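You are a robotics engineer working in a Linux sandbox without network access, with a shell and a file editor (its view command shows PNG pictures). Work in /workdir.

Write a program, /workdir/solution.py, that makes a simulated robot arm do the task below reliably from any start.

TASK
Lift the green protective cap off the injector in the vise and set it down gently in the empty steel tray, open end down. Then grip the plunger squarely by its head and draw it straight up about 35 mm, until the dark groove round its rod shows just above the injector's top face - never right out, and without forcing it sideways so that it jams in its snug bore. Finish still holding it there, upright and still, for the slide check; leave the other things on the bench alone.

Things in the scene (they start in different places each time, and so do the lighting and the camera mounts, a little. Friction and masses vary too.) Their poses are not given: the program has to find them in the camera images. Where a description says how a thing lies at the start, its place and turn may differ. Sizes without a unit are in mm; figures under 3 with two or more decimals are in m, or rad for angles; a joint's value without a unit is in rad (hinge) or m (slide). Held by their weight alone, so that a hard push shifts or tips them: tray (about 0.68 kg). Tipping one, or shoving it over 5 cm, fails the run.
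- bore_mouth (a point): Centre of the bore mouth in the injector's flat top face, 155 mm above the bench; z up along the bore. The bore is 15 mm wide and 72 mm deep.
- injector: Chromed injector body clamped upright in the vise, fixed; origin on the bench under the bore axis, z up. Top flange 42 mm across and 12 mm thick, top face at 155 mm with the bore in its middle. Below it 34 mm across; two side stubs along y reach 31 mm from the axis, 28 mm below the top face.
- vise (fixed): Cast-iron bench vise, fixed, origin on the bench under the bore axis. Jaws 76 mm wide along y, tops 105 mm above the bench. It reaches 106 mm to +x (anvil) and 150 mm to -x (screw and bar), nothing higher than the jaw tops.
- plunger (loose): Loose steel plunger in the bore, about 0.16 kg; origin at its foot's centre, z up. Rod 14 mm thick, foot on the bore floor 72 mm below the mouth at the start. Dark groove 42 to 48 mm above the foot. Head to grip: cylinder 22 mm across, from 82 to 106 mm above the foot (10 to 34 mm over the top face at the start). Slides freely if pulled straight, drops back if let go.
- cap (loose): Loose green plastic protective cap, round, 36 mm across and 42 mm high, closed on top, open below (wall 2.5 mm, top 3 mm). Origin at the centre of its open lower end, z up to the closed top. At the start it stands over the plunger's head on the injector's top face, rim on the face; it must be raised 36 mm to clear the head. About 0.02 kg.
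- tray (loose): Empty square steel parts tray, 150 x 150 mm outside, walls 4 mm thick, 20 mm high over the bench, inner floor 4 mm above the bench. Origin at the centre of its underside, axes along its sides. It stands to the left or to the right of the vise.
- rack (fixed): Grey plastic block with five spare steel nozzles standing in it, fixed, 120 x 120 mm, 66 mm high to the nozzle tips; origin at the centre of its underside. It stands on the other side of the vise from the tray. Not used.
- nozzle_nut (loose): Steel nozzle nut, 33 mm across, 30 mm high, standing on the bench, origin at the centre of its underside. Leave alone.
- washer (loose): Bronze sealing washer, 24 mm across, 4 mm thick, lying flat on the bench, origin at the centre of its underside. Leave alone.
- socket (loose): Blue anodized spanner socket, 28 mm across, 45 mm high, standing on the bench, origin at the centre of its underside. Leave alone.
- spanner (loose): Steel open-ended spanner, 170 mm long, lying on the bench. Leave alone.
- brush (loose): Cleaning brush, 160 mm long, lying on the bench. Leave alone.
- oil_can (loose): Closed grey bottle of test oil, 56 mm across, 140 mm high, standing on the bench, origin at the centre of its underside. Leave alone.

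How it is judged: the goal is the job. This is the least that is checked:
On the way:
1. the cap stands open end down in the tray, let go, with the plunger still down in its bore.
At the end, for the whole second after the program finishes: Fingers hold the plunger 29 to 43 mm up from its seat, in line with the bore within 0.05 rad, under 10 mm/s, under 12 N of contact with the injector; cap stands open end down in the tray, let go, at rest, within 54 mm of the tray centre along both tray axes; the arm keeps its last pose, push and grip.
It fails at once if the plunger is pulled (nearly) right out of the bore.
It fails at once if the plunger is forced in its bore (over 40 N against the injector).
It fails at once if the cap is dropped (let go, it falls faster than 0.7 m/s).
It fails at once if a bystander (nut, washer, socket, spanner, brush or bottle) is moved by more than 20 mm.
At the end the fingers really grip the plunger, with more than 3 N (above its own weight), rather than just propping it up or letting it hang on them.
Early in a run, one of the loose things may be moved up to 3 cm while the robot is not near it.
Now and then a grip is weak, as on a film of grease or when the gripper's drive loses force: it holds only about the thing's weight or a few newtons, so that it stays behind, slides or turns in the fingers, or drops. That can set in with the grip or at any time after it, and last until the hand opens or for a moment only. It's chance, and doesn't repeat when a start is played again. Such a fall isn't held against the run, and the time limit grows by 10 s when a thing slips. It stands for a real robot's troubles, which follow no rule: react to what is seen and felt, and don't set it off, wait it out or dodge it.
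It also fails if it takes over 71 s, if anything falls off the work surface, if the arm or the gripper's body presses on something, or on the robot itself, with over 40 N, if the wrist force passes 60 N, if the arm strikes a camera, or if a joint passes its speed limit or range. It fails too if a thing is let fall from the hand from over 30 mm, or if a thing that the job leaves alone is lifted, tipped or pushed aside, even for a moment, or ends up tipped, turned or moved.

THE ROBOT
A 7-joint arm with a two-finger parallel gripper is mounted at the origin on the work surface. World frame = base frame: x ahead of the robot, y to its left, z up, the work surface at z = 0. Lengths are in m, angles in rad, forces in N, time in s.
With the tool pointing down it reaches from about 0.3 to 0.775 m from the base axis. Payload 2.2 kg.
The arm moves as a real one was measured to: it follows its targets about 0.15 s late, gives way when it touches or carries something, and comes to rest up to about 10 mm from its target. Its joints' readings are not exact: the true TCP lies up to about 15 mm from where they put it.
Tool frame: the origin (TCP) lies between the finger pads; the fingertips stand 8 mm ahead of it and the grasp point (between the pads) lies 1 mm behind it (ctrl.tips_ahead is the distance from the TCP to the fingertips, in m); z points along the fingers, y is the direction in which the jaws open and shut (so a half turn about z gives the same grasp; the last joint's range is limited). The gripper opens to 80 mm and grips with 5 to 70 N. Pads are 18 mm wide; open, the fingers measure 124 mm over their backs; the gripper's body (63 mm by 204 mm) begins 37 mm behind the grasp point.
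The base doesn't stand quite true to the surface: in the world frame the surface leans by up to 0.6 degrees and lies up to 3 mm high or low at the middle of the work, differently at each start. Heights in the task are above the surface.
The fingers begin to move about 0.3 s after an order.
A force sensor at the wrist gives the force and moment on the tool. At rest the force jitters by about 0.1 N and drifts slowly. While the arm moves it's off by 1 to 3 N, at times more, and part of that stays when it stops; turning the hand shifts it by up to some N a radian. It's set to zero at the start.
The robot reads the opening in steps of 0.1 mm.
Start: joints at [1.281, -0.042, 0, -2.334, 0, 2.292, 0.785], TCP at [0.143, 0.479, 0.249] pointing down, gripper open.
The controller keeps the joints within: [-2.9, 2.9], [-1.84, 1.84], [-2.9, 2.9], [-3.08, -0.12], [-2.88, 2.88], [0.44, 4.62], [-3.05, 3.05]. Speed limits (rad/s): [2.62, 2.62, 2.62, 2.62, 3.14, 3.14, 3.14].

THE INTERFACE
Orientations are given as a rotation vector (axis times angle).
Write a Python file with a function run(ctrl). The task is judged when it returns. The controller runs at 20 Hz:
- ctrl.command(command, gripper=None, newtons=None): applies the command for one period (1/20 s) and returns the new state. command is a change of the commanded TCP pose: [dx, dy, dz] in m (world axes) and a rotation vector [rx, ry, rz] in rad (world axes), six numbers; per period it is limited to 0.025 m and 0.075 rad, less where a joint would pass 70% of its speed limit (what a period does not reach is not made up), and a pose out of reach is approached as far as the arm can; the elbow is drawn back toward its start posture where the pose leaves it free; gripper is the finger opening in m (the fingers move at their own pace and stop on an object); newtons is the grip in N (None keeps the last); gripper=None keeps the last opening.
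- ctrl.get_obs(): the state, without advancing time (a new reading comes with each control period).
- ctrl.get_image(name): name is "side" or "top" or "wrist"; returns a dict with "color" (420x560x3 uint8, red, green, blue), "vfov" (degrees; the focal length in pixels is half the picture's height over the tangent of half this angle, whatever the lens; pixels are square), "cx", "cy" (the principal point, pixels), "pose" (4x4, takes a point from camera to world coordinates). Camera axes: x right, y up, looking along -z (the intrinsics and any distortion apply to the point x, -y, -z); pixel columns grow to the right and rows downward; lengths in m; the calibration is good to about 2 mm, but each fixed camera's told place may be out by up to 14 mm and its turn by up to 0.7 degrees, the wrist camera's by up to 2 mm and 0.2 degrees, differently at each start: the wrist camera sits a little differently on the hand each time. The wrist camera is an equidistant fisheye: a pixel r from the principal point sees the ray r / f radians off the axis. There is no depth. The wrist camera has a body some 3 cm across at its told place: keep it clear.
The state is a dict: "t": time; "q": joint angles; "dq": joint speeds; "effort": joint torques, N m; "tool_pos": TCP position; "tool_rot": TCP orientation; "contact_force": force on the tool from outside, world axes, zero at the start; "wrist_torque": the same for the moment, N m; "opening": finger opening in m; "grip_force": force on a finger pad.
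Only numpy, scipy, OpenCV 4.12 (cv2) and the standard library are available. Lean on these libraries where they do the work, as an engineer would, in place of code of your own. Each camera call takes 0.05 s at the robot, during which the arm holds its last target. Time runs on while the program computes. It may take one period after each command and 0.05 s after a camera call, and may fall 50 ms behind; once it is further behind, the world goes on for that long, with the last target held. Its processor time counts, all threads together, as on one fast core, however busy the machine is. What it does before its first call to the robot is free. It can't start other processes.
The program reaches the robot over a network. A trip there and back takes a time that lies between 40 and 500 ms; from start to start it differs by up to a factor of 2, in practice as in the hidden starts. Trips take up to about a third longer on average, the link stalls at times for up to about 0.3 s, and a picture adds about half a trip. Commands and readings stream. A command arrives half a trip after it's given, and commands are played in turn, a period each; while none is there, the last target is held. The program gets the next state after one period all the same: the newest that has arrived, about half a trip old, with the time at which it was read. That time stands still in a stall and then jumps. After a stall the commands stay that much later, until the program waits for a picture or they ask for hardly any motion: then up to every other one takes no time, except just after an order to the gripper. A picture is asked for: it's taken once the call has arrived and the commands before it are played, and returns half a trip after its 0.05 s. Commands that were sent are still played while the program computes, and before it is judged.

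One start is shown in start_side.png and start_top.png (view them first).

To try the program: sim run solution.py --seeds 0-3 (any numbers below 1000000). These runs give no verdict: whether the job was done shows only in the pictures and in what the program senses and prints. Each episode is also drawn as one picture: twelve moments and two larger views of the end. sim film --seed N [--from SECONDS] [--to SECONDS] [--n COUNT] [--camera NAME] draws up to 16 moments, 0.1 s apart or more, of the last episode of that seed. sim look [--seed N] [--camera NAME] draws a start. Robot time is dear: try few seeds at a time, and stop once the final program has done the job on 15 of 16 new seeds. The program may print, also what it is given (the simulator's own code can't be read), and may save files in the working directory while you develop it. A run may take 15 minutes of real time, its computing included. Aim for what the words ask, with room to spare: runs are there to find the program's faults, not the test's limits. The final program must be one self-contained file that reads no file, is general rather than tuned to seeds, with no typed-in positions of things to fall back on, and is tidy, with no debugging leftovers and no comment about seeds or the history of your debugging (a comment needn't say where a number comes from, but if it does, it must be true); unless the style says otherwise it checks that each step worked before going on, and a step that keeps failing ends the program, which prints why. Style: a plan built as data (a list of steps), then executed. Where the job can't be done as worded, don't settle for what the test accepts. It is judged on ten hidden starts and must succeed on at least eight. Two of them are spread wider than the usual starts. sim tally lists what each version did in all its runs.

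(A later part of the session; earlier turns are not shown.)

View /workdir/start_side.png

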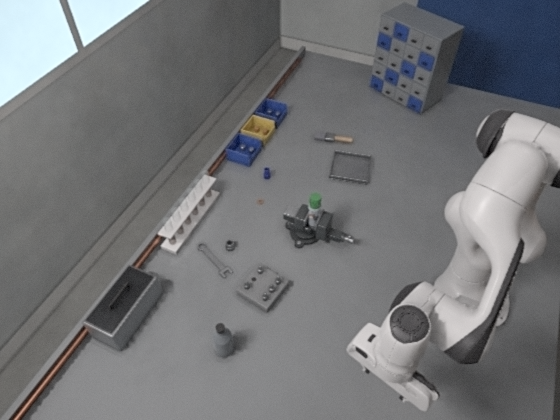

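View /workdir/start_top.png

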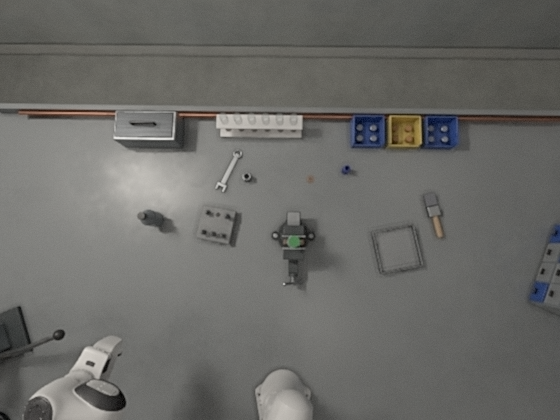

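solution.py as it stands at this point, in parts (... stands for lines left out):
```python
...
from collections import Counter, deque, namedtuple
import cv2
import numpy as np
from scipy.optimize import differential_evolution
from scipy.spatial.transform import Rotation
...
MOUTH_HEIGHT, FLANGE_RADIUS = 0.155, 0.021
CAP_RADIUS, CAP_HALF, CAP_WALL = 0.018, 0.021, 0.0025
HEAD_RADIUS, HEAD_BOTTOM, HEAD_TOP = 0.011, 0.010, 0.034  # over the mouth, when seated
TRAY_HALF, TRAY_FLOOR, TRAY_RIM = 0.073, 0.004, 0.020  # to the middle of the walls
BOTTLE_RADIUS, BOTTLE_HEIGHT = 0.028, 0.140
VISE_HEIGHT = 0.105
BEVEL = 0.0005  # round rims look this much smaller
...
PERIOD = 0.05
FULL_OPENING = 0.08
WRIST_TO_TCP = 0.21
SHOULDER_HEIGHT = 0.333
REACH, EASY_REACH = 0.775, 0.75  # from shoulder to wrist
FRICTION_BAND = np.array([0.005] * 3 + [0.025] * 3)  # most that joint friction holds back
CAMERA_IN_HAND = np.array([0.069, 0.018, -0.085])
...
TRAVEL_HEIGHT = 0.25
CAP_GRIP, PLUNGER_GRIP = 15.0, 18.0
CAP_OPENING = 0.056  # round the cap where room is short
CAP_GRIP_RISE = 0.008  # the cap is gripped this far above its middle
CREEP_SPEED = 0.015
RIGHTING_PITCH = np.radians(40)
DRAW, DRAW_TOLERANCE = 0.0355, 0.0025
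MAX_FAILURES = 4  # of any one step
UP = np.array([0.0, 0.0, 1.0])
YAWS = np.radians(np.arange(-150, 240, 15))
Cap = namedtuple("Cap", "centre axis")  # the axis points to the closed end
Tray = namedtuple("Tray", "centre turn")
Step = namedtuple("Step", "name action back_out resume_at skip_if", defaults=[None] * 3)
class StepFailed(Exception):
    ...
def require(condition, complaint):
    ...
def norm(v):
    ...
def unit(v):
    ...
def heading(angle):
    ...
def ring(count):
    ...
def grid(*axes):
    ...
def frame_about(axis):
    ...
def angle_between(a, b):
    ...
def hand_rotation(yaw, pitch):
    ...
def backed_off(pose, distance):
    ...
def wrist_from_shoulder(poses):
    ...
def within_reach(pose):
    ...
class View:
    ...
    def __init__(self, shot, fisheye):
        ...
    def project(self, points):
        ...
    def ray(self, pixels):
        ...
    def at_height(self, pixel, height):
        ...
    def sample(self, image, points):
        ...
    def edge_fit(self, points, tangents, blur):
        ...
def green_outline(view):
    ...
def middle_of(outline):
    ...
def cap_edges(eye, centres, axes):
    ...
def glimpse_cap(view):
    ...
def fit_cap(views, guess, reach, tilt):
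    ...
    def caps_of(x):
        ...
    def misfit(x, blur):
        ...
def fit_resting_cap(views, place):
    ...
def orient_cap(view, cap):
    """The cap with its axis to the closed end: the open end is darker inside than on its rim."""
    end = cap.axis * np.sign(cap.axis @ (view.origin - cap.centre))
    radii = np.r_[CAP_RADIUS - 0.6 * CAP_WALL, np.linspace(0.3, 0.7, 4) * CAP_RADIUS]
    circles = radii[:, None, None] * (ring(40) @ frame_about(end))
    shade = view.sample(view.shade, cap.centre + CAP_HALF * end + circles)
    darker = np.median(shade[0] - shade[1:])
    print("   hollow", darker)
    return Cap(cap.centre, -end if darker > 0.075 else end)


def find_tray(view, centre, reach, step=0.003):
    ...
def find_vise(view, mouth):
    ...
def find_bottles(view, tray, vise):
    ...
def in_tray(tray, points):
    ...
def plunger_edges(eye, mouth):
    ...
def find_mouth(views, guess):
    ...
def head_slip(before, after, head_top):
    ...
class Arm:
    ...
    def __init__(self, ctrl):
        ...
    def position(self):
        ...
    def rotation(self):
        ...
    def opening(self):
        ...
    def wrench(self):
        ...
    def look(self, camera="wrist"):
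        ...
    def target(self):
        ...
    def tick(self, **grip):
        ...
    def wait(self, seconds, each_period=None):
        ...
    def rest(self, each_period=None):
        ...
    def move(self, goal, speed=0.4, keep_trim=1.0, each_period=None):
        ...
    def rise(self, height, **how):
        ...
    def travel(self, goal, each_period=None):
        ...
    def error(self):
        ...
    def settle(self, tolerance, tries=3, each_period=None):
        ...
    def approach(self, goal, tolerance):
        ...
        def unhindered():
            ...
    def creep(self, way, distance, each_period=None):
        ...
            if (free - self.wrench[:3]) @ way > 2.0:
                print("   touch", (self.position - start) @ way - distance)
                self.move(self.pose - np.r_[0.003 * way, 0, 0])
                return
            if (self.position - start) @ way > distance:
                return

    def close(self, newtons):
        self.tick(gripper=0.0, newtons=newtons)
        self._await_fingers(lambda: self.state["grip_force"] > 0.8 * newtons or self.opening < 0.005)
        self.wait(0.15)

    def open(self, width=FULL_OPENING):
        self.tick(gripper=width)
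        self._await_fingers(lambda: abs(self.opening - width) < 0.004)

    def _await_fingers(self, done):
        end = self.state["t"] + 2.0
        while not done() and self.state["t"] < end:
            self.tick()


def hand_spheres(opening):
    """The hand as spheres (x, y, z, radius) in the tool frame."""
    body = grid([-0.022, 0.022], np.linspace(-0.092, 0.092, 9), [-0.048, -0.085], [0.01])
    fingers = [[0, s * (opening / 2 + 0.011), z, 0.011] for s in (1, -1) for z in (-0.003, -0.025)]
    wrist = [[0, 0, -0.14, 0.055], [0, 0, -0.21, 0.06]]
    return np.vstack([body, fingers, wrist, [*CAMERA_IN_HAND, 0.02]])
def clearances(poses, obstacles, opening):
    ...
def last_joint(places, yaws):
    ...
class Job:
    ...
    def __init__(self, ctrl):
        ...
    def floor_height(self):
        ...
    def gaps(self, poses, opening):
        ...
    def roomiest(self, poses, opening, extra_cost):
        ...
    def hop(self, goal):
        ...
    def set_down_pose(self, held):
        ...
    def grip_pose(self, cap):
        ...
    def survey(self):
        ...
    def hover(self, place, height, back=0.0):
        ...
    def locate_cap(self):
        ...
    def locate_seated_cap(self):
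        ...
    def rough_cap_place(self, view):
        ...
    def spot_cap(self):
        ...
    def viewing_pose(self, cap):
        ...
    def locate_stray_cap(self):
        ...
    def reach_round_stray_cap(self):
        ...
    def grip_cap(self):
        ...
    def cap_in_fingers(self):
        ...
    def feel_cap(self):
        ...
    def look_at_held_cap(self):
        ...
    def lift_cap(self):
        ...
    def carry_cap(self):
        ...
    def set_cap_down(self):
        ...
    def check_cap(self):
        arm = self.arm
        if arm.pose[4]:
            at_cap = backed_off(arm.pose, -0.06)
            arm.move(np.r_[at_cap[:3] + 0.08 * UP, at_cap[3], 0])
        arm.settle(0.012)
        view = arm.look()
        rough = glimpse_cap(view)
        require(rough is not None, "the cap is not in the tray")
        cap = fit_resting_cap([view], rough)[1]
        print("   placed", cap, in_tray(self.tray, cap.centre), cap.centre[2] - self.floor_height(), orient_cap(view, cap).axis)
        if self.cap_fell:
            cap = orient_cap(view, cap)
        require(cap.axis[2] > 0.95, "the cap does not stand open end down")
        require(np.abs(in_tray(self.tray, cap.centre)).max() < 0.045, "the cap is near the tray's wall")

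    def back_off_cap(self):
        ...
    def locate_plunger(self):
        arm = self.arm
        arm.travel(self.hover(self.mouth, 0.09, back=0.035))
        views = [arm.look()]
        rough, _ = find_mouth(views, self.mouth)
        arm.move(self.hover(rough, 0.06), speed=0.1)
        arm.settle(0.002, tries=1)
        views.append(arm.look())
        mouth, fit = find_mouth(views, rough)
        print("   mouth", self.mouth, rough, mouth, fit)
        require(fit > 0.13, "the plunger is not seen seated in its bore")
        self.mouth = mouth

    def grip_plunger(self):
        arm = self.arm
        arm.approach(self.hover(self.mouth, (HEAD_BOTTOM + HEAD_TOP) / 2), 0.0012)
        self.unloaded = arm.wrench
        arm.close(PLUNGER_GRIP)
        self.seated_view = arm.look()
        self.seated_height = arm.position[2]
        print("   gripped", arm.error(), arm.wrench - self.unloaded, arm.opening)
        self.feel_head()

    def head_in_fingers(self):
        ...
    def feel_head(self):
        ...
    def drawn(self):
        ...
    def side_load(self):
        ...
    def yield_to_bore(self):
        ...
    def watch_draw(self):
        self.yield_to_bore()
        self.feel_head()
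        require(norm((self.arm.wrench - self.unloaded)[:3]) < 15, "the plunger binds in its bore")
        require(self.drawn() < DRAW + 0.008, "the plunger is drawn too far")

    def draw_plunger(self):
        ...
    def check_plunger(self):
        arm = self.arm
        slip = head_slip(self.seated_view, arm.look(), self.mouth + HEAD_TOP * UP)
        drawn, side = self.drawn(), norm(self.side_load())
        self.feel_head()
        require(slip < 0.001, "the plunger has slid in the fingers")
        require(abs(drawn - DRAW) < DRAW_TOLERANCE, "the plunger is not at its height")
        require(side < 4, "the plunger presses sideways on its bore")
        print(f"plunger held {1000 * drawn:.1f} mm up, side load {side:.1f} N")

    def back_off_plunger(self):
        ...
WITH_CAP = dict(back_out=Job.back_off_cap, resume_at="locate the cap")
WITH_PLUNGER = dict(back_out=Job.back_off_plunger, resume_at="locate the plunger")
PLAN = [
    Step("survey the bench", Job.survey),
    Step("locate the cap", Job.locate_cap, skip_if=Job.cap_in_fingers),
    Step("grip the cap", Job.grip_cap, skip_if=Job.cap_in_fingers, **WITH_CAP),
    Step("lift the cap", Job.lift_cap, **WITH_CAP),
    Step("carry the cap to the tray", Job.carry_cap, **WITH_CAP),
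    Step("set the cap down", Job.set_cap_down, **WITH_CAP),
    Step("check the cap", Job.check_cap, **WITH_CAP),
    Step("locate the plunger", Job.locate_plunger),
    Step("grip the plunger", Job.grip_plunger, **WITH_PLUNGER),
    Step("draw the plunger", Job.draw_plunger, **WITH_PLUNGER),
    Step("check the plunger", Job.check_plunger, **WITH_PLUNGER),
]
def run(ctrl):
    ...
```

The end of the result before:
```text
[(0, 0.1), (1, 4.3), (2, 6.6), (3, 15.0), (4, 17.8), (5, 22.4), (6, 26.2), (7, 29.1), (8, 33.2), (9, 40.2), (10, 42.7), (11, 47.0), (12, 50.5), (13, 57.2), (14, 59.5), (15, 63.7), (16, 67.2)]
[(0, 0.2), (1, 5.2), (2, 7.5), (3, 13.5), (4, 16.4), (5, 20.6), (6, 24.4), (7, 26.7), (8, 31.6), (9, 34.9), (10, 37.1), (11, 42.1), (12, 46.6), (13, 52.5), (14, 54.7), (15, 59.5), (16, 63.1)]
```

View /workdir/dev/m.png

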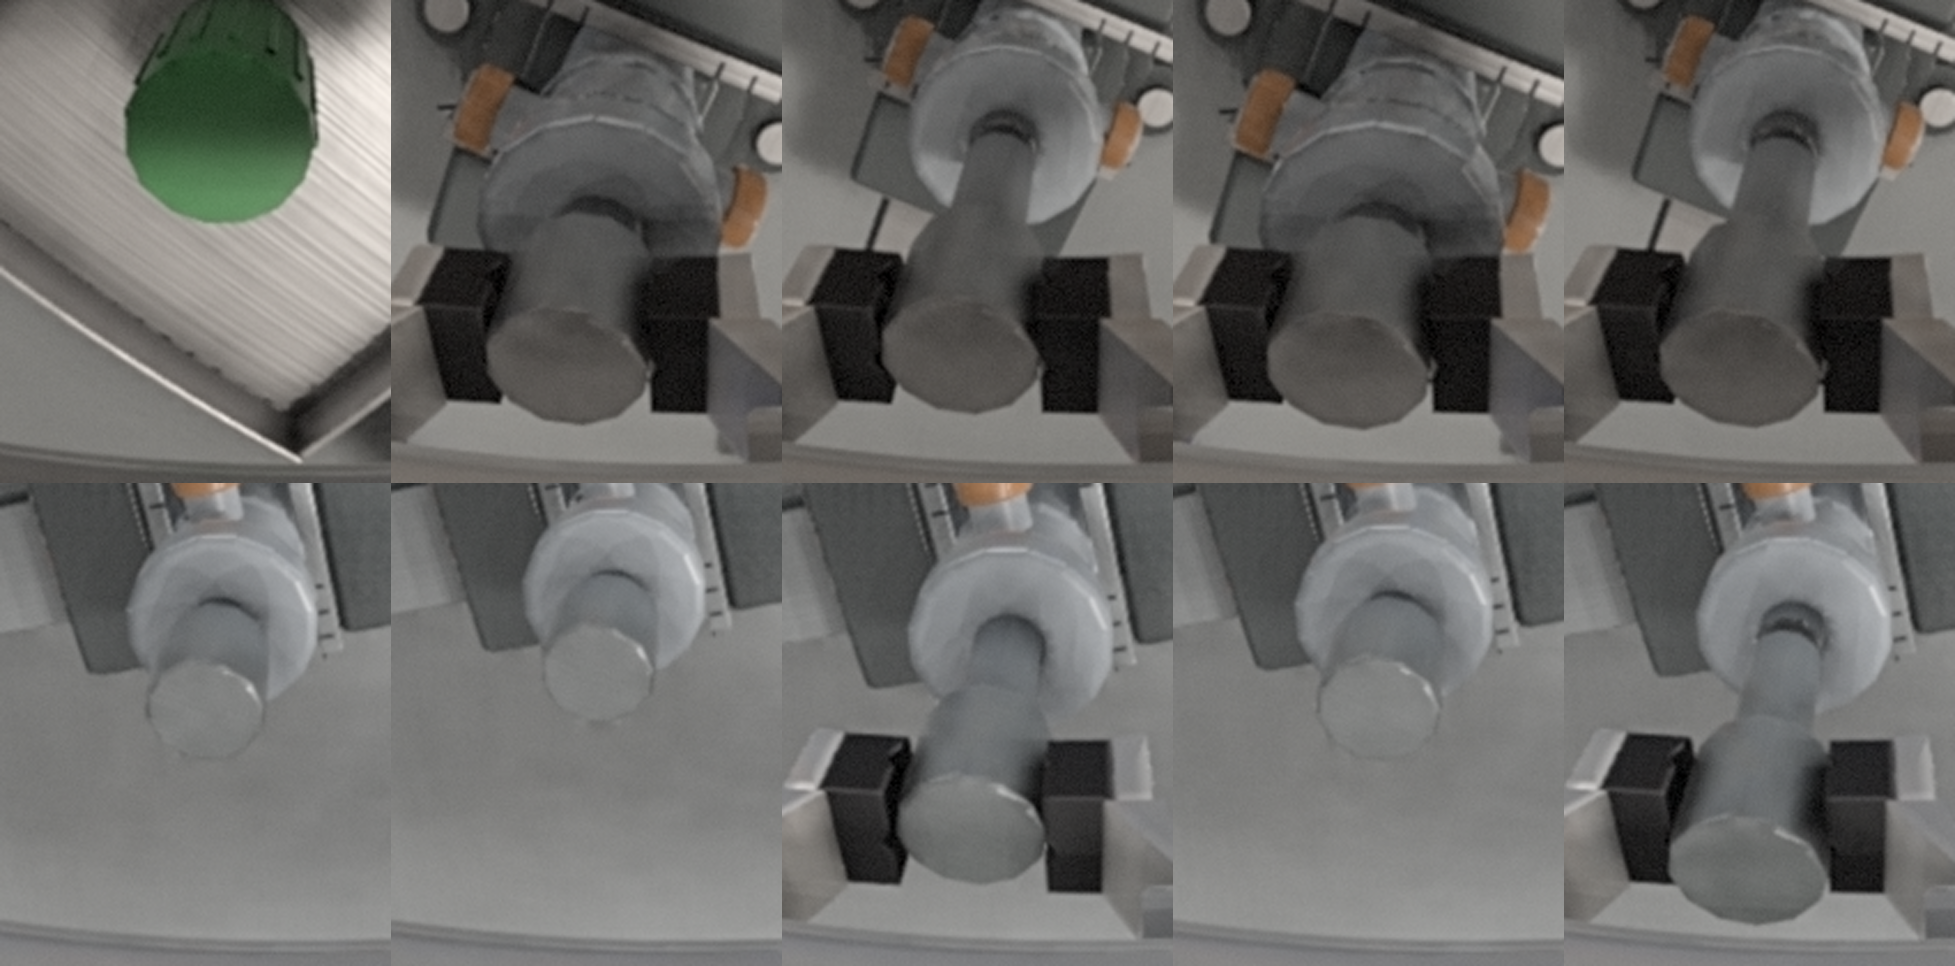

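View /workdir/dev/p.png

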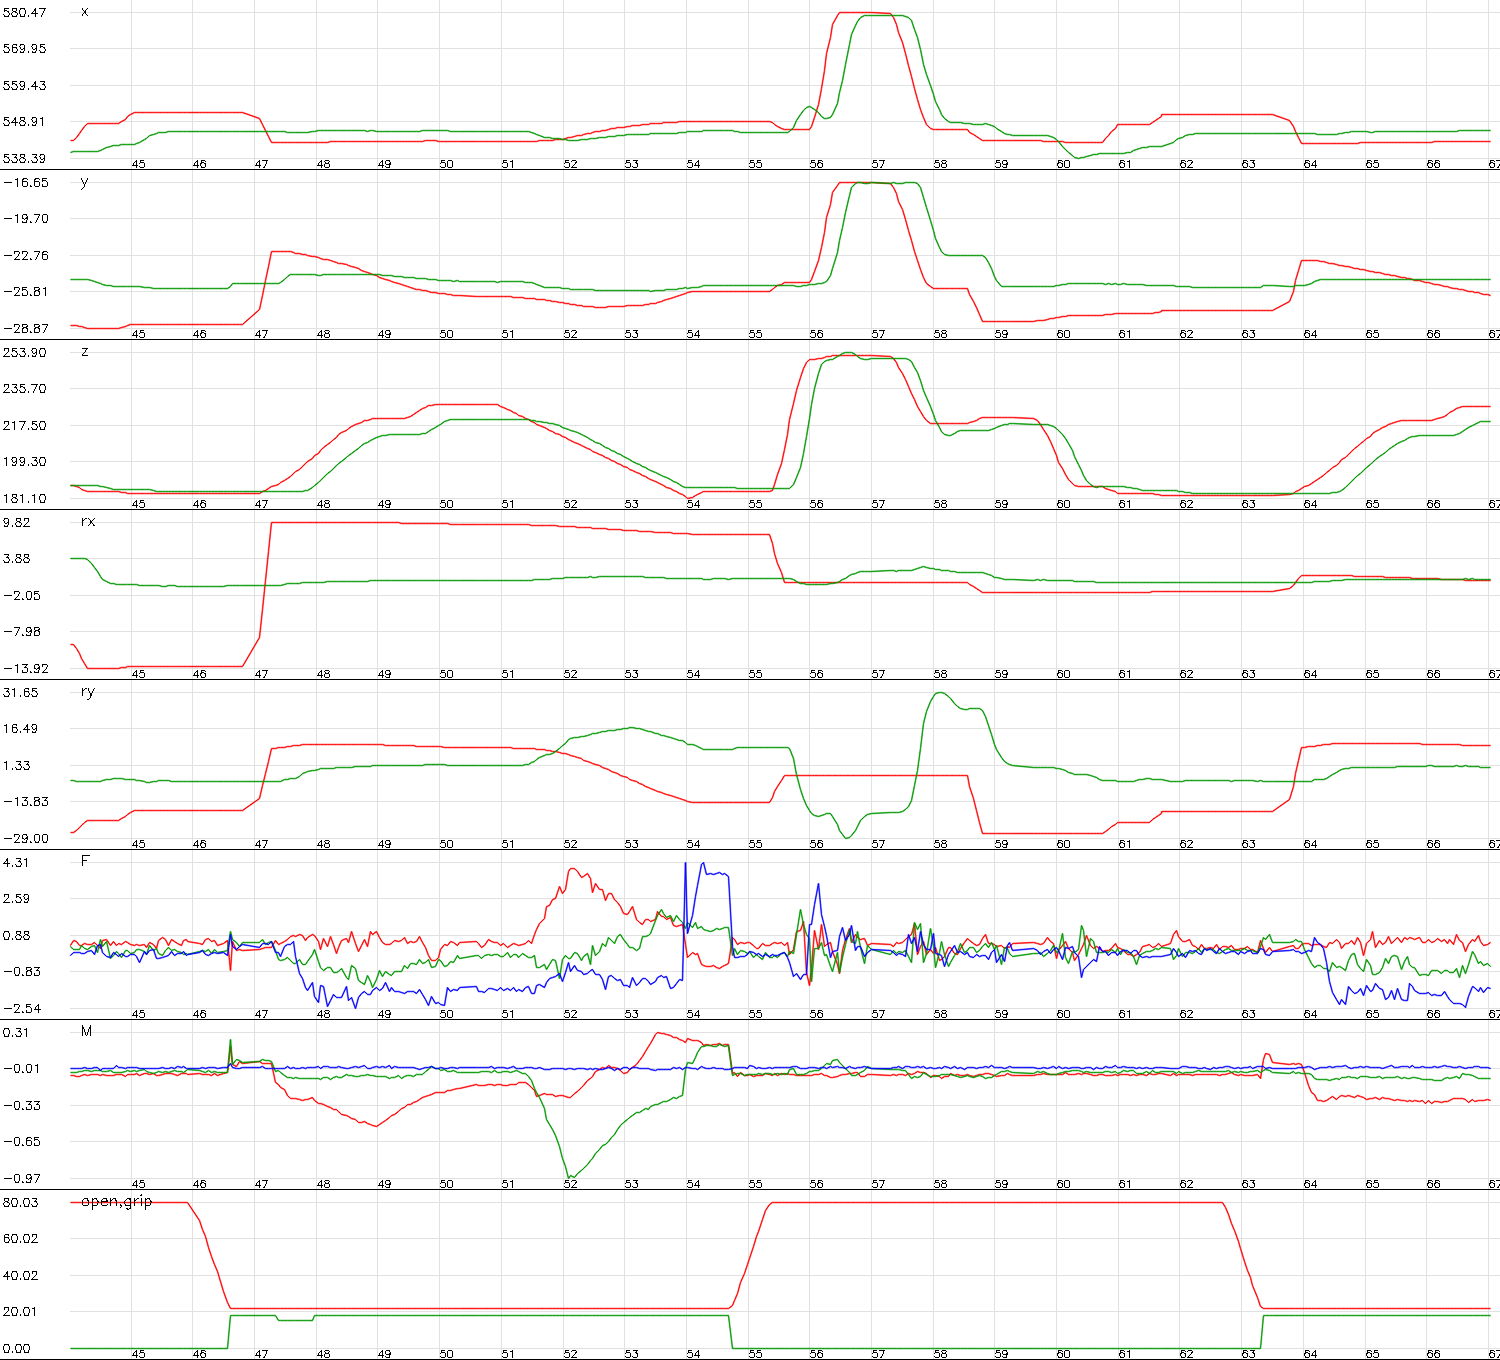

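```bash
cd /workdir && cat > dev/t8.py <<'E'
import sys,pickle,io,contextlib; sys.path.insert(0,'.')
from solution import *
def ims(tag): return pickle.load(open(f'dev/rec_{tag}.pkl','rb'))[1]
def at(tag,t): I=ims(tag); return View(min(I,key=lambda m:abs(m[2]['t']-t))[1],True)
S=[('open','d4',32.6),('open','d2',19.6),('open','51719',19.8),('open','95427',22.4),('open','87152',20.3),('open','87152',44),('closed','49455',22.4),('closed','30833',20.6),('closed','06016',21.8),('closed','9',20.7),('closed','51719',43.4),('closed','95427',50.9),('closed','d2',42.4),('closed','49455',6.6)]
for k,tag,t in S:
    v=at(tag,t)
    with contextlib.redirect_stdout(io.StringIO()): m,cap=fit_resting_cap([v],glimpse_cap(v))
    end=cap.axis*np.sign(cap.axis@(v.origin-cap.centre)); radii=np.array([.0165,.014,.013,.012,.010,.007])
    sh=v.sample(v.shade,cap.centre+CAP_HALF*end+radii[:,None,None]*(ring(40)@frame_about(end)))
    d=sh[0]-sh[1:]; print(k,tag,round(m,2),np.median(d,1).round(3),np.mean(d,1).round(3))
E
python3 dev/t8.py
```

```text
open d4 -0.26 [0.292 0.348 0.359 0.419 0.657] [0.36  0.413 0.412 0.444 0.482]
open d2 -0.29 [0.186 0.181 0.191 0.142 0.149] [0.204 0.18  0.145 0.114 0.059]
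open 51719 -0.26 [0.118 0.133 0.137 0.12  0.078] [0.154 0.17  0.156 0.104 0.053]
open 95427 -0.26 [0.212 0.286 0.353 0.418 0.472] [0.235 0.28  0.343 0.406 0.439]
open 87152 -0.25 [0.135 0.152 0.159 0.143 0.141] [0.144 0.143 0.137 0.118 0.096]
open 87152 -0.26 [0.116 0.124 0.125 0.109 0.133] [0.163 0.16  0.151 0.126 0.101]
closed 49455 -0.28 [0.026 0.031 0.054 0.083 0.131] [0.087 0.092 0.094 0.112 0.136]
closed 30833 -0.27 [-0.018 -0.018 -0.019 -0.029 -0.021] [-0.047 -0.051 -0.049 -0.055 -0.055]
closed 06016 -0.27 [-0.006 -0.001  0.008  0.017  0.008] [-0.004 -0.002  0.005  0.019  0.035]
closed 9 -0.29 [-0.013 -0.013 -0.015 -0.022 -0.026] [-0.01  -0.011 -0.013 -0.015 -0.018]
closed 51719 -0.25 [-0.011 -0.014 -0.01  -0.015 -0.02 ] [-0.006 -0.008 -0.013 -0.022 -0.031]
closed 95427 -0.28 [-0.017 -0.024 -0.027 -0.036 -0.052] [-0.018 -0.022 -0.026 -0.032 -0.037]
closed d2 -0.31 [-0.005  0.     0.002  0.005  0.009] [-0.005 -0.003 -0.001  0.007  0.009]
closed 49455 -0.26 [0.008 0.021 0.036 0.075 0.1  ] [0.001 0.01  0.013 0.033 0.057]
```

```bash
cd /workdir && python3 - <<'E'
import re
s=open('solution.py').read()
def sub(a,b,new):
    global s
    i=s.index(a); j=s.index(b,i) if b else len(s); s=s[:i]+new+s[j:]
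def rep(a,b):
    global s
    assert a in s,a
    s=s.replace(a,b)
rep("np.r_[CAP_RADIUS - 0.6 * CAP_WALL, np.linspace(0.3, 0.7, 4) * CAP_RADIUS]","CAP_RADIUS - CAP_WALL * np.array([0.6, 1.6, 2.0])")
sub("        rough, _ = find_mouth","        print(\"   mouth",'''        arm.move(self.hover(self.mouth, 0.06), speed=0.1)
        arm.settle(0.002, tries=1)
        views.append(arm.look())
        mouth, fit = find_mouth(views, self.mouth)
''')
rep("fit > 0.13","fit > 0.1")
sub("    def close(","    def open(",'''    def close(self, newtons):
        """Shut the fingers; a grip that feels weak is let go and taken again."""
        def firm_or_empty():
            return self.state["grip_force"] > 0.9 * newtons or self.opening < 0.005

        for _ in range(3):
            self.tick(gripper=0.0, newtons=newtons)
            self._await_fingers(firm_or_empty)
            self.wait(0.15)
            if firm_or_empty():
                return
            print("         the grip is weak, gripping again")
            self.open(min(self.opening + 0.014, FULL_OPENING))
        raise StepFailed("the grip stays weak")

''')
rep('''        self.feel_head()
        require(slip''','''        self.feel_head()
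        require(arm.state["grip_force"] > 0.9 * PLUNGER_GRIP, "the grip is not firm")
        require(slip''')
s=re.sub(r'(?m)^ *print\(" {2,3}[a-z].*\n','',s)
rep('''        print(f"plunger held''','''        print(f"         plunger held''')
rep('''"the cap is near the tray's wall")
''','''"the cap is near the tray's wall")
        print(f"         cap stands {1000 * norm(in_tray(self.tray, cap.centre)):.0f} mm off centre")
''')
open('solution.py','w').write(s)
E
cat solution.py; awk 'length>100{print FILENAME": "FNR}' solution.py
```

```text
"""Uncap the injector, stand the cap in the tray, then draw the plunger up and hold it.

The job is the list PLAN at the end of the file. Every step checks its own result and
raises StepFailed if it is wrong; the plan then says how to back out and where to resume.
Units are metres, radians, newtons and seconds. A hand pose is (x, y, z, yaw, pitch),
so the jaws always shut horizontally; pitch 0 points the fingers straight down.
"""
from collections import Counter, deque, namedtuple

import cv2
import numpy as np
from scipy.optimize import differential_evolution
from scipy.spatial.transform import Rotation

# Dimensions of the things
MOUTH_HEIGHT, FLANGE_RADIUS = 0.155, 0.021
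CAP_RADIUS, CAP_HALF, CAP_WALL = 0.018, 0.021, 0.0025
HEAD_RADIUS, HEAD_BOTTOM, HEAD_TOP = 0.011, 0.010, 0.034  # over the mouth, when seated
TRAY_HALF, TRAY_FLOOR, TRAY_RIM = 0.073, 0.004, 0.020  # to the middle of the walls
BOTTLE_RADIUS, BOTTLE_HEIGHT = 0.028, 0.140
VISE_HEIGHT = 0.105
BEVEL = 0.0005  # round rims look this much smaller

# The robot
PERIOD = 0.05
FULL_OPENING = 0.08
WRIST_TO_TCP = 0.21
SHOULDER_HEIGHT = 0.333
REACH, EASY_REACH = 0.775, 0.75  # from shoulder to wrist
FRICTION_BAND = np.array([0.005] * 3 + [0.025] * 3)  # most that joint friction holds back
CAMERA_IN_HAND = np.array([0.069, 0.018, -0.085])

# Choices
TRAVEL_HEIGHT = 0.25
CAP_GRIP, PLUNGER_GRIP = 15.0, 18.0
CAP_OPENING = 0.056  # round the cap where room is short
CAP_GRIP_RISE = 0.008  # the cap is gripped this far above its middle
CREEP_SPEED = 0.015
RIGHTING_PITCH = np.radians(40)
DRAW, DRAW_TOLERANCE = 0.0355, 0.0025
MAX_FAILURES = 4  # of any one step

UP = np.array([0.0, 0.0, 1.0])
YAWS = np.radians(np.arange(-150, 240, 15))

Cap = namedtuple("Cap", "centre axis")  # the axis points to the closed end
Tray = namedtuple("Tray", "centre turn")
Step = namedtuple("Step", "name action back_out resume_at skip_if", defaults=[None] * 3)


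class StepFailed(Exception):
    pass


def require(condition, complaint):
    if not condition:
        raise StepFailed(complaint)


# ---------------------------------------------------------------- geometry

def norm(v):
    return np.linalg.norm(v, axis=-1)


def unit(v):
    return v / norm(v)[..., None]


def heading(angle):
    return np.stack([np.cos(angle), np.sin(angle), np.zeros_like(angle)], -1)


def ring(count):
    return heading(np.arange(count) * 2 * np.pi / count)


def grid(*axes):
    return np.stack(np.meshgrid(*axes, indexing="ij"), -1).reshape(-1, len(axes))


def frame_about(axis):
    """Rows: two unit vectors square to the axis (the first level if it can be), then the axis."""
    first = unit(np.cross(axis, UP if abs(axis[2]) < 0.9 else [1.0, 0, 0]))
    return np.array([first, np.cross(axis, first), axis])


def angle_between(a, b):
    return np.arccos(np.clip(a @ b, -1, 1))


def hand_rotation(yaw, pitch):
    return Rotation.from_euler("ZYX", [yaw, pitch, np.pi])


def backed_off(pose, distance):
    """The pose moved back along the fingers."""
    return pose - np.r_[hand_rotation(*pose[3:]).apply(distance * UP), 0, 0]


def wrist_from_shoulder(poses):
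    lean = np.sin(poses[..., 4:]) * heading(poses[..., 3]) + np.cos(poses[..., 4:]) * UP
    return poses[..., :3] + WRIST_TO_TCP * lean - SHOULDER_HEIGHT * UP


def within_reach(pose):
    """The pose, drawn in toward the base if it would stretch the elbow nearly straight."""
    wrist = wrist_from_shoulder(pose)
    excess = norm(wrist[:2]) - np.sqrt(EASY_REACH ** 2 - wrist[2] ** 2)
    return pose - np.r_[max(excess, 0) * unit(wrist[:2]), 0, 0, 0]


# ---------------------------------------------------------------- seeing

class View:
    """One picture with its camera model."""

    def __init__(self, shot, fisheye):
        self.rgb, self.fisheye = shot["color"], fisheye
        self.focal = self.rgb.shape[0] / 2 / np.tan(np.radians(shot["vfov"]) / 2)
        self.principal = np.array([shot["cx"], shot["cy"]])
        pose = np.asarray(shot["pose"])
        self.rot, self.origin = pose[:3, :3] * [1, -1, -1], pose[:3, 3]
        self.shade = np.log(cv2.cvtColor(self.rgb, cv2.COLOR_RGB2GRAY).astype(np.float32) + 20)
        red, green, blue = cv2.split(cv2.GaussianBlur(self.rgb, (3, 3), 0).astype(np.float32))
        tint = np.minimum(green - (red + blue) / 2, 2 * (green - np.maximum(red, blue))) / (green + 15)
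        self.green = tint - np.median(tint[::8, ::8])
        self.slopes = {}

    def project(self, points):
        p = (points - self.origin) @ self.rot
        if self.fisheye:
            off_axis = np.hypot(p[..., 0], p[..., 1]) + 1e-12
            scale = np.arctan2(off_axis, p[..., 2]) / off_axis
        else:
            scale = 1 / p[..., 2]
        return self.principal + self.focal * p[..., :2] * scale[..., None]

    def ray(self, pixels):
        m = (pixels - self.principal) / self.focal
        r = norm(m)[..., None] + 1e-12
        angle = r if self.fisheye else np.arctan(r)
        return np.concatenate([m / r * np.sin(angle), np.cos(angle)], -1) @ self.rot.T

    def at_height(self, pixel, height):
        ray = self.ray(pixel)
        return self.origin + ray * (height - self.origin[2]) / ray[2]

    def sample(self, image, points):
        """The image's values where an (n, m, 3) array of world points is seen."""
        return cv2.remap(image, self.project(points).astype(np.float32), None,
                         cv2.INTER_LINEAR, borderMode=cv2.BORDER_REPLICATE)

    def edge_fit(self, points, tangents, blur):
        """How well each of n outlines of m points lies along edges of shade or of green."""
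        if blur not in self.slopes:
            layers = [cv2.GaussianBlur(layer, (0, 0), blur)
                      for layer in (self.shade, 2 * np.clip(self.green, 0.02, 0.14))]
            self.slopes[blur] = np.dstack([d for layer in layers for d in np.gradient(layer)[::-1]])
        slope = self.sample(self.slopes[blur], points)
        pixels = self.project(points)
        t = unit(self.project(points + 1e-4 * tangents) - pixels)
        dx, dy, tx, ty = slope[..., ::2], slope[..., 1::2], t[..., :1], t[..., 1:]
        contrast = np.maximum(np.abs(dx * ty - dy * tx) - np.abs(dx * tx + dy * ty), 0).sum(-1)
        return np.sqrt(np.minimum(contrast, 0.12 / blur)).mean(-1)


def green_outline(view):
    """Corners of the convex hull of the largest green patch, or None."""
    mask = cv2.morphologyEx((view.green > 0.11).astype(np.uint8), cv2.MORPH_OPEN, np.ones((3, 3)))
    patches = cv2.findContours(mask, cv2.RETR_EXTERNAL, cv2.CHAIN_APPROX_NONE)[0]
    patches = [p for p in patches if cv2.contourArea(p) > 25]
    if not patches:
        return None
    return cv2.convexHull(max(patches, key=cv2.contourArea))[:, 0].astype(np.float32)


def middle_of(outline):
    moments = cv2.moments(outline)
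    return np.array([moments["m10"], moments["m01"]]) / moments["m00"]


def cap_edges(eye, centres, axes):
    """Points and tangents on the visible edges of n caps: near rim, far rim, both flanks."""
    to_eye = eye - centres
    along = (to_eye * axes).sum(-1, keepdims=True)
    near = unit(to_eye - along * axes)[:, None]
    graze = np.arccos(np.minimum(CAP_RADIUS / norm(to_eye - along * axes), 1))[:, None]
    axes = (axes * np.sign(along))[:, None]
    flank = np.linspace(-0.8, 0.8, 6)
    near_rim = np.where(np.abs(along) > CAP_HALF, np.pi, graze)  # whole if its face is in view
    angles = np.hstack([near_rim * np.linspace(-1, 1, 28),
                        graze * np.r_[np.linspace(-1, 1, 12), np.ones(6), -np.ones(6)]])[..., None]
    heights = np.r_[np.ones(28), -np.ones(12), flank, flank][:, None] * CAP_HALF
    outward = near * np.cos(angles) + np.cross(axes, near) * np.sin(angles)
    tangents = np.cross(axes, outward)
    tangents[:, -12:] = axes
    return centres[:, None] + CAP_RADIUS * outward + heights * axes, tangents


def glimpse_cap(view):
    """Roughly where the cap is, from the size of its green patch, or None."""
    outline = green_outline(view)
    if outline is None:
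        return None
    distance = 1.2 * CAP_RADIUS * view.focal / np.sqrt(cv2.contourArea(outline) / np.pi)
    return view.origin + distance * view.ray(middle_of(outline))


def fit_cap(views, guess, reach, tilt):
    """The misfit and pose of the cap that best follows the edges and encloses the green.

    It is sought within reach of the guess (three times that along the line of sight) and
    within the tilt of its axis. Glare can wash the green out, so a lack of it counts little.
    """
    outlines = [green_outline(view) for view in views]
    require(all(outline is not None for outline in outlines), "the cap is not seen")
    ways = ring(16)[:, :2].T
    sight, basis = frame_about(unit(guess.centre - views[-1].origin)), frame_about(guess.axis)

    def caps_of(x):
        x = np.atleast_2d(x.T)
        return (guess.centre + x[:, :3] @ sight,
                Rotation.from_rotvec(x[:, 3:] @ basis[:2]).apply(guess.axis))

    def misfit(x, blur):
        total = 0
        for view, outline in zip(views, outlines):
            points, tangents = cap_edges(view.origin, *caps_of(x))
            radius = view.focal * CAP_RADIUS / norm(guess.centre - view.origin)
            spill = ((outline @ ways).max(0) - (view.project(points) @ ways).max(1)) / radius
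            total += (np.minimum(np.maximum(spill, -0.15 * spill), 0.12).mean(1)
                      - view.edge_fit(points, tangents, blur))
        return total / len(views)

    best, span = np.zeros(5), np.r_[reach, reach, 3 * reach, np.broadcast_to(tilt, 2)] + 1e-6
    for blur, rounds in ((2.0, 30), (1.0, 15)):
        found = differential_evolution(misfit, np.c_[best - span, best + span], args=(blur,),
                                       x0=best, popsize=12, maxiter=rounds, tol=0,
                                       recombination=0.9, rng=0, polish=False,
                                       vectorized=True, updating="deferred")
        best, span = found.x, np.minimum(span, [0.002, 0.002, 0.006, 0.12, 0.12])
    centres, axes = caps_of(best)
    return found.fun, Cap(centres[0], axes[0])


def fit_resting_cap(views, place):
    """As fit_cap, for a cap that may stand, or lie any way round."""
    fits = [fit_cap(views, Cap(place, UP), 0.012, 0.15)]
    fits += [fit_cap(views, Cap(place, axis), 0.012, (0.15, 0.42)) for axis in ring(8)[:4]]
    return min(fits, key=lambda fit: fit[0])


def orient_cap(view, cap):
    """The cap with its axis to the closed end: the open end is darker inside than on its rim."""
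    end = cap.axis * np.sign(cap.axis @ (view.origin - cap.centre))
    radii = CAP_RADIUS - CAP_WALL * np.array([0.6, 1.6, 2.0])
    circles = radii[:, None, None] * (ring(40) @ frame_about(end))
    shade = view.sample(view.shade, cap.centre + CAP_HALF * end + circles)
    darker = np.median(shade[0] - shade[1:])
    return Cap(cap.centre, -end if darker > 0.075 else end)


def find_tray(view, centre, reach, step=0.003):
    """Search a plan view of the bench for a square of the tray's size with a plain inside."""
    offsets = np.arange(-reach - 0.11, reach + 0.11, step)
    size = len(offsets)
    square = grid(offsets, offsets, [0.0]).reshape(size, size, 3)
    smooth = cv2.GaussianBlur(view.shade, (0, 0), 0.7)
    half = round(TRAY_HALF / step)
    length, best = half - 2, (-np.inf, None)
    for turn in np.radians(np.arange(0, 90, 3)):
        points = square @ Rotation.from_euler("z", turn).as_matrix().T + centre
        rows, cols = np.clip(np.gradient(view.sample(smooth, points)), -0.05, 0.05)
        walls = [cv2.blur(np.abs(cv2.blur(rows, (length, 1))), (1, 3)),
                 cv2.blur(np.abs(cv2.blur(cols, (1, length))), (3, 1))]
        halves = [np.roll(np.sqrt(np.abs(wall)), (out, along), (k, 1 - k))
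                  for k, wall in enumerate(walls)
                  for out in (-half, half) for along in (-length // 2, length // 2)]
        inside = cv2.blur(np.minimum(np.hypot(rows, cols), 0.05), (2 * half - 10,) * 2)
        possible = (norm(square) < reach) & (norm(points[..., :2]) < REACH + 0.05)
        score = np.where(possible, np.mean(halves, 0) ** 2 - 0.5 * inside, -1)
        if score.max() > best[0]:
            best = score.max(), Tray(points.reshape(-1, 3)[score.argmax()], turn)
    return best[1] if best[0] > 0.012 else None


def find_vise(view, mouth):
    """The vise as upright cylinders (x, y, radius, height), in a row square to its jaws' edges."""
    ways = ring(72)[:36]
    sideways = np.cross(UP, ways)[:, None]
    along, across = grid(np.r_[-0.036:-0.016:0.003, 0.018:0.038:0.003],
                         np.arange(-0.036, 0.037, 0.006)).T[..., None]
    jaw_tops = np.r_[mouth[:2], VISE_HEIGHT] + along * ways[:, None] + across * sideways
    axis = ways[view.edge_fit(jaw_tops, sideways, 0.7).argmax()]
    jaws = [[*(mouth + s * axis)[:2], 0.045, VISE_HEIGHT] for s in np.linspace(-0.12, 0.12, 9)]
    return np.array(jaws + [[*mouth[:2], 0.032, MOUTH_HEIGHT + HEAD_TOP]])


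def find_bottles(view, tray, vise):
    """The two most bottle-like things near the tray, as upright cylinders."""
    offsets = np.arange(-0.22, 0.22, 0.004)
    feet = grid(offsets, offsets, [0.0]) + tray.centre * [1, 1, 0]
    free = norm(feet[:, None, :2] - vise[:, :2]).min(1) > 0.075
    feet = feet[free & (np.abs(in_tray(tray, feet)).max(1) > TRAY_HALF + BOTTLE_RADIUS + 0.008)]
    near = unit((view.origin - feet) * [1, 1, 0])[:, None]
    side = np.cross(UP, near)
    angles, heights = np.linspace(-1.3, 1.3, 8)[:, None], np.linspace(0.01, 0.09, 6)[:, None]
    arc = BOTTLE_RADIUS * (near * np.cos(angles) + side * np.sin(angles))
    parts = [(BOTTLE_RADIUS * side + heights * UP, UP), (heights * UP - BOTTLE_RADIUS * side, UP),
             (arc, unit(np.cross(UP, arc))), (0.1 * UP - arc, unit(np.cross(UP, arc)))]
    score = np.prod([view.edge_fit(feet[:, None] + p, t, 0.8) + 0.02 for p, t in parts], 0)
    first = feet[score.argmax()]
    second = feet[np.where(norm(feet - first) > 0.06, score, 0).argmax()]
    return np.array([[*foot[:2], BOTTLE_RADIUS, BOTTLE_HEIGHT] for foot in (first, second)])


def in_tray(tray, points):
    """Level offsets from the tray's centre along its sides."""
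    return (points - tray.centre) @ heading(tray.turn + np.array([0, np.pi / 2])).T


def plunger_edges(eye, mouth):
    """Points (from the mouth) and tangents on the flange's rim and the seated head's outline."""
    near = unit((eye - mouth) * [1, 1, 0])
    circle = ring(40)
    unhidden = circle[circle @ near > -0.45]
    lean = min(HEAD_RADIUS / norm((eye - mouth)[:2]), 1)
    flank = np.cross(UP, near) * np.sqrt(1 - lean ** 2)
    heights = np.linspace(HEAD_BOTTOM, HEAD_TOP, 10)[1:-1, None] * UP
    points = np.vstack([circle * (HEAD_RADIUS - BEVEL) + HEAD_TOP * UP,
                        unhidden * (FLANGE_RADIUS - BEVEL),
                        *(heights + HEAD_RADIUS * (lean * near + s * flank) for s in (1, -1))])
    return points, np.vstack([np.cross(UP, circle), np.cross(UP, unhidden), np.tile(UP, (16, 1))])
< truncated lines 335-638 >
...     pose = self.roomiest(poses, CAP_OPENING, choices[:, 2])
        on_vise = place[2] > self.floor_height() + VISE_HEIGHT
        require(on_vise or self.gaps(pose[None], CAP_OPENING)[0, 0] > -0.018,
                "the cap lies too close under the vise")
        require(norm(wrist_from_shoulder(pose)) < REACH + 0.01, "the cap is out of reach")
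        return pose

    # The cap

    def survey(self):
        top = self.arm.look("top")
        view = top if green_outline(top) is not None else self.arm.look("side")
        outline = green_outline(view)
        require(outline is not None, "the cap is not seen")
        place = view.at_height(middle_of(outline), MOUTH_HEIGHT + 1.6 * CAP_HALF)
        self.mouth = np.r_[place[:2], MOUTH_HEIGHT]
        self.tray = find_tray(top, np.r_[place[:2], 0.7 * TRAY_RIM], 0.6, step=0.004)
        require(self.tray is not None, "the tray is not seen")
        self.vise = find_vise(top, self.mouth)
        self.bottles = find_bottles(top, self.tray, self.vise)
        yaw = self.set_down_pose(Cap(CAP_GRIP_RISE * UP, -UP))[3]
        self.yaw = yaw + last_joint(self.mouth, yaw) - np.clip(last_joint(self.mouth, yaw), -2.6, 2.6)

    def hover(self, place, height, back=0.0):
        """A pose over a place at the injector; set back, the camera looks more steeply on it."""
        return np.r_[place + height * UP - back * heading(np.array(self.yaw)), self.yaw, 0]

    def locate_cap(self):
        if self.cap_disturbed:
            self.locate_stray_cap()
        else:
            self.locate_seated_cap()

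    def locate_seated_cap(self):
        arm = self.arm
        expected = self.mouth + CAP_HALF * UP
        arm.travel(self.hover(expected, 0.085, back=0.03))
        views = [arm.look()]
        rough = glimpse_cap(views[0])
        require(rough is not None, "the cap is not seen from the hand")
        _, cap = fit_cap(views, Cap(rough, UP), 0.012, 0.0)
        require(norm(cap.centre - expected) < 0.06, "the cap is not where the top camera saw it")
        arm.move(self.hover(cap.centre, 0.048), speed=0.1)
        arm.settle(0.003, tries=1)
        views.append(arm.look())
        misfit, self.cap = fit_cap(views, cap, 0.004, 0.0)
        require(misfit < -0.08, "the green thing on the injector does not look like the cap")
        shift = self.fixed_camera_shift = self.cap.centre - expected
        self.mouth = self.mouth + shift
        self.tray = Tray(self.tray.centre + shift, self.tray.turn)
        self.vise[:, :2] += shift[:2]
        self.bottles[:, :2] += shift[:2]

    def rough_cap_place(self, view):
        """Where a stray cap is seen: on the bench, unless its size puts it well above that."""
        outline = green_outline(view)
        if outline is None:
            return None
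        on_bench = view.at_height(middle_of(outline), self.floor_height() + CAP_RADIUS)
        if not view.fisheye:
            return on_bench + self.fixed_camera_shift * [1, 1, 0]
        by_size = glimpse_cap(view)
        return by_size if by_size[2] > on_bench[2] + 0.065 else on_bench

    def spot_cap(self):
        """Look for the cap with each camera in turn; the arm stands aside if it hides it."""
        for cameras in (("wrist", "top", "side"), ("top", "side")):
            for camera in cameras:
                place = self.rough_cap_place(self.arm.look(camera))
                if place is not None:
                    return place
            self.arm.travel(self.arm.home)
        raise StepFailed("the cap is nowhere to be seen")

    def viewing_pose(self, cap):
        """A pose close over the cap from which the camera sees one of its ends."""
        lying = abs(cap.axis[2]) < 0.7
        yaws = np.arctan2(cap.axis[1], cap.axis[0]) + np.pi * np.arange(-2, 3) if lying else YAWS
        heights, yaws = grid([0.06, 0.09, 0.13, 0.19], yaws).T
        places = cap.centre + heights[:, None] * UP + 0.025 * lying * heading(yaws)
        eyes = places + CAMERA_IN_HAND[0] * heading(yaws)
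        behind_vise = np.exp(-norm(eyes[:, None, :2] - self.vise[:, :2]).min(1) / 0.05)
        cost = 2 * heights + lying * behind_vise
        return within_reach(self.roomiest(np.c_[places, yaws, 0 * yaws], FULL_OPENING, cost))

    def locate_stray_cap(self):
        """Find the cap after a slip, however it has come to rest."""
        arm = self.arm
        place = self.spot_cap()
        require(0.28 < norm(place[:2]) < REACH + 0.08, "the cap is out of reach")
        arm.travel(np.r_[place[:2], max(place[2] + 0.085, TRAVEL_HEIGHT), arm.pose[3], 0])
        views = [arm.look()]
        place = self.rough_cap_place(views[0])
        require(place is not None, "the cap is not seen from the hand")
        misfit, cap = fit_resting_cap(views, place)
        if norm((cap.centre - self.tray.centre)[:2]) < 0.12:
            self.tray = find_tray(views[0], self.tray.centre, 0.05) or self.tray
        for _ in range(2):
            self.hop(self.viewing_pose(cap))
            views = [views[-1], arm.look()]
            misfit, cap = fit_resting_cap(views, cap.centre)
            if abs(cap.axis @ unit(views[-1].origin - cap.centre)) > 0.3:
                break
        require(misfit < -0.1, "the cap is still moving or partly hidden")
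        if norm(cap.centre - self.mouth - CAP_HALF * UP) < 0.02:  # still over the plunger's head
            self.cap = Cap(cap.centre, cap.axis * np.sign(cap.axis[2]))
        else:
            self.cap, self.cap_fell = orient_cap(views[-1], cap), True

    def reach_round_stray_cap(self):
        arm = self.arm
        pose = self.grip_pose(self.cap)
        arm.tick(gripper=CAP_OPENING)
        self.hop(backed_off(pose, 0.045))
        # The readings' error changes with the arm's posture, so look again from here.
        _, cap = fit_cap([arm.look()], self.cap, 0.007, 0.1)
        pose[:3] += cap.centre - self.cap.centre
        self.cap = cap
        # A finger may land on the tray's wall, which still leaves it low enough to grip.
        arm.approach(backed_off(pose, 0.02), 0.003)
        arm.creep(hand_rotation(*pose[3:]).apply(UP), 0.016)
        arm.rest()

    def grip_cap(self):
        arm = self.arm
        if self.cap_disturbed:
            self.reach_round_stray_cap()
        else:
            self.cap_disturbed = True
            arm.approach(self.hover(self.cap.centre, CAP_GRIP_RISE), 0.0025)
        arm.close(CAP_GRIP)
        self.feel_cap()
        to_tool = arm.rotation.inv()
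        centre = to_tool.apply(self.cap.centre - arm.position) * [1, 0, 1]
        self.held = Cap(centre, unit(to_tool.apply(self.cap.axis) * [1, 0, 1]))

    def cap_in_fingers(self):
        return abs(self.arm.opening - 2 * CAP_RADIUS) < 0.005

    def feel_cap(self):
        require(self.cap_in_fingers(), "the cap is not between the fingers")

    def look_at_held_cap(self):
        """Take a wrist picture and note whether the cap has slid or turned in the fingers."""
        arm = self.arm
        view = arm.look()
        self.feel_cap()
        centre, axis = arm.rotation.apply([self.held.centre, self.held.axis])
        misfit, cap = fit_cap([view], Cap(arm.position + centre, axis), 0.004, 0.1)
        turned_misfit, turned = fit_cap([view], Cap(cap.centre, axis), 0.01, 0.55)
        cap = turned if turned_misfit < misfit - 0.02 else cap
        centre, axis = arm.rotation.inv().apply([cap.centre - arm.position, cap.axis]) * [1, 0, 1]
        if norm(centre - self.held.centre) > 0.006 or angle_between(axis, self.held.axis) > 0.2:
            self.held = Cap(centre, unit(axis))
        return view

    def lift_cap(self):
        arm = self.arm
        arm.move(backed_off(arm.pose, 0.07), speed=0.1, keep_trim=-0.7, each_period=self.feel_cap)

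    def carry_cap(self):
        arm = self.arm
        arm.travel(np.r_[self.tray.centre[:2], TRAVEL_HEIGHT, arm.pose[3], 0], self.feel_cap)
        tray = find_tray(self.look_at_held_cap(), self.tray.centre, 0.065)
        require(tray is not None, "the tray is not seen from the hand")
        self.tray = tray

    def set_cap_down(self):
        arm = self.arm
        goal = self.set_down_pose(self.held)
        arm.travel(goal + [0, 0, 0.019, 0, 0], self.feel_cap)
        held = self.held
        self.look_at_held_cap()
        require(self.held is held, "the cap has shifted in the fingers")
        for _ in range(2):  # a touch felt well above the floor may have been the sensor's error
            arm.creep(-UP, arm.position[2] - goal[2] + 0.015)
            if arm.position[2] < goal[2] + 0.008:
                break
        arm.open(CAP_OPENING)
        arm.move(backed_off(arm.pose, 0.06), keep_trim=0)
        arm.tick(gripper=FULL_OPENING)

    def check_cap(self):
        arm = self.arm
        if arm.pose[4]:
            at_cap = backed_off(arm.pose, -0.06)
            arm.move(np.r_[at_cap[:3] + 0.08 * UP, at_cap[3], 0])
        arm.settle(0.012)
        view = arm.look()
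        rough = glimpse_cap(view)
        require(rough is not None, "the cap is not in the tray")
        cap = fit_resting_cap([view], rough)[1]
        if self.cap_fell:
            cap = orient_cap(view, cap)
        require(cap.axis[2] > 0.95, "the cap does not stand open end down")
        require(np.abs(in_tray(self.tray, cap.centre)).max() < 0.045, "the cap is near the tray's wall")
        print(f"         cap stands {1000 * norm(in_tray(self.tray, cap.centre)):.0f} mm off centre")

    def back_off_cap(self):
        """Unless the cap is still held, open the hand and raise it."""
        arm = self.arm
        arm.rest()
        if self.cap_in_fingers():
            return
        if arm.opening < 2 * CAP_RADIUS:
            arm.open(CAP_OPENING)
        arm.move(backed_off(arm.pose, 0.04), keep_trim=0)
        arm.tick(gripper=FULL_OPENING)
        arm.travel(np.r_[arm.pose[:2], TRAVEL_HEIGHT + 0.02, arm.pose[3], 0])

    # The plunger

    def locate_plunger(self):
        arm = self.arm
        arm.travel(self.hover(self.mouth, 0.09, back=0.035))
        views = [arm.look()]
        arm.move(self.hover(self.mouth, 0.06), speed=0.1)
        arm.settle(0.002, tries=1)
        views.append(arm.look())
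        mouth, fit = find_mouth(views, self.mouth)
        require(fit > 0.1, "the plunger is not seen seated in its bore")
        self.mouth = mouth

    def grip_plunger(self):
        arm = self.arm
        arm.approach(self.hover(self.mouth, (HEAD_BOTTOM + HEAD_TOP) / 2), 0.0012)
        self.unloaded = arm.wrench
        arm.close(PLUNGER_GRIP)
        self.seated_view = arm.look()
        self.seated_height = arm.position[2]
        self.feel_head()

    def head_in_fingers(self):
        return abs(self.arm.opening - 2 * HEAD_RADIUS) < 0.003

    def feel_head(self):
        require(self.head_in_fingers(), "the head is not between the fingers")
        require(self.arm.state["grip_force"] > PLUNGER_GRIP / 2, "the grip has gone weak")

    def drawn(self):
        return self.arm.position[2] - self.seated_height

    def side_load(self):
        """The bore's sideways push, from the wrist's moment, which reads truer than its force."""
        moment = (self.arm.wrench - self.unloaded)[3:]
        return np.array([-moment[1], moment[0]]) / (WRIST_TO_TCP + self.arm.position[2] - self.mouth[2])

    def yield_to_bore(self):
        """Give way to the bore's push, while keeping the hand upright."""
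        self.arm.trim[:2] += 0.0012 * PERIOD * self.side_load()
        self.arm.trim[3:5] += 0.7 * PERIOD * self.arm.error()[3:5]

    def watch_draw(self):
        self.yield_to_bore()
        self.feel_head()
        require(norm((self.arm.wrench - self.unloaded)[:3]) < 15, "the plunger binds in its bore")
        require(self.drawn() < DRAW + 0.008, "the plunger is drawn too far")

    def draw_plunger(self):
        arm = self.arm
        arm.rise(DRAW, speed=0.028, keep_trim=-0.7, each_period=self.watch_draw)
        for _ in range(5):
            arm.rest(self.watch_draw)
            short = DRAW - self.drawn()
            if abs(short) > 0.0012:
                arm.rise(np.clip(short, -0.01, 0.01), speed=0.02, each_period=self.watch_draw)
            elif norm(self.side_load()) < 1.5:
                return

    def check_plunger(self):
        arm = self.arm
        slip = head_slip(self.seated_view, arm.look(), self.mouth + HEAD_TOP * UP)
        drawn, side = self.drawn(), norm(self.side_load())
        self.feel_head()
        require(arm.state["grip_force"] > 0.9 * PLUNGER_GRIP, "the grip is not firm")
        require(slip < 0.001, "the plunger has slid in the fingers")
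        require(abs(drawn - DRAW) < DRAW_TOLERANCE, "the plunger is not at its height")
        require(side < 4, "the plunger presses sideways on its bore")
        print(f"         plunger held {1000 * drawn:.1f} mm up, side load {side:.1f} N")

    def back_off_plunger(self):
        """Put the plunger back on its seat if it is held, let go and raise the hand."""
        arm = self.arm
        arm.rest()
        if self.head_in_fingers():
            arm.creep(-UP, self.drawn(), self.yield_to_bore)
        arm.open()


WITH_CAP = dict(back_out=Job.back_off_cap, resume_at="locate the cap")
WITH_PLUNGER = dict(back_out=Job.back_off_plunger, resume_at="locate the plunger")

PLAN = [
    Step("survey the bench", Job.survey),
    Step("locate the cap", Job.locate_cap, skip_if=Job.cap_in_fingers),
    Step("grip the cap", Job.grip_cap, skip_if=Job.cap_in_fingers, **WITH_CAP),
    Step("lift the cap", Job.lift_cap, **WITH_CAP),
    Step("carry the cap to the tray", Job.carry_cap, **WITH_CAP),
    Step("set the cap down", Job.set_cap_down, **WITH_CAP),
    Step("check the cap", Job.check_cap, **WITH_CAP),
    Step("locate the plunger", Job.locate_plunger),
    Step("grip the plunger", Job.grip_plunger, **WITH_PLUNGER),
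    Step("draw the plunger", Job.draw_plunger, **WITH_PLUNGER),
    Step("check the plunger", Job.check_plunger, **WITH_PLUNGER),
]


def run(ctrl):
    job, names, failures = Job(ctrl), [step.name for step in PLAN], Counter()
    index, back_out = 0, None
    while index < len(PLAN):
        step = PLAN[index]
        try:
            if back_out:
                back_out(job)
            if not (step.skip_if and step.skip_if(job)):
                print(f"{job.arm.state['t']:5.1f} s  {step.name}")
                step.action(job)
            index, back_out = index + 1, None
        except StepFailed as reason:
            failures[step.name] += 1
            if failures[step.name] >= MAX_FAILURES:
                print(f"Giving up: cannot {step.name}: {reason}")
                return
            print(f"         failed: {reason}")
            index, back_out = names.index(step.resume_at or step.name), step.back_out
    print("Done")
solution.py: 126
solution.py: 354
solution.py: 360
solution.py: 551
solution.py: 594
solution.py: 659
solution.py: 833
solution.py: 834
solution.py: 883
```

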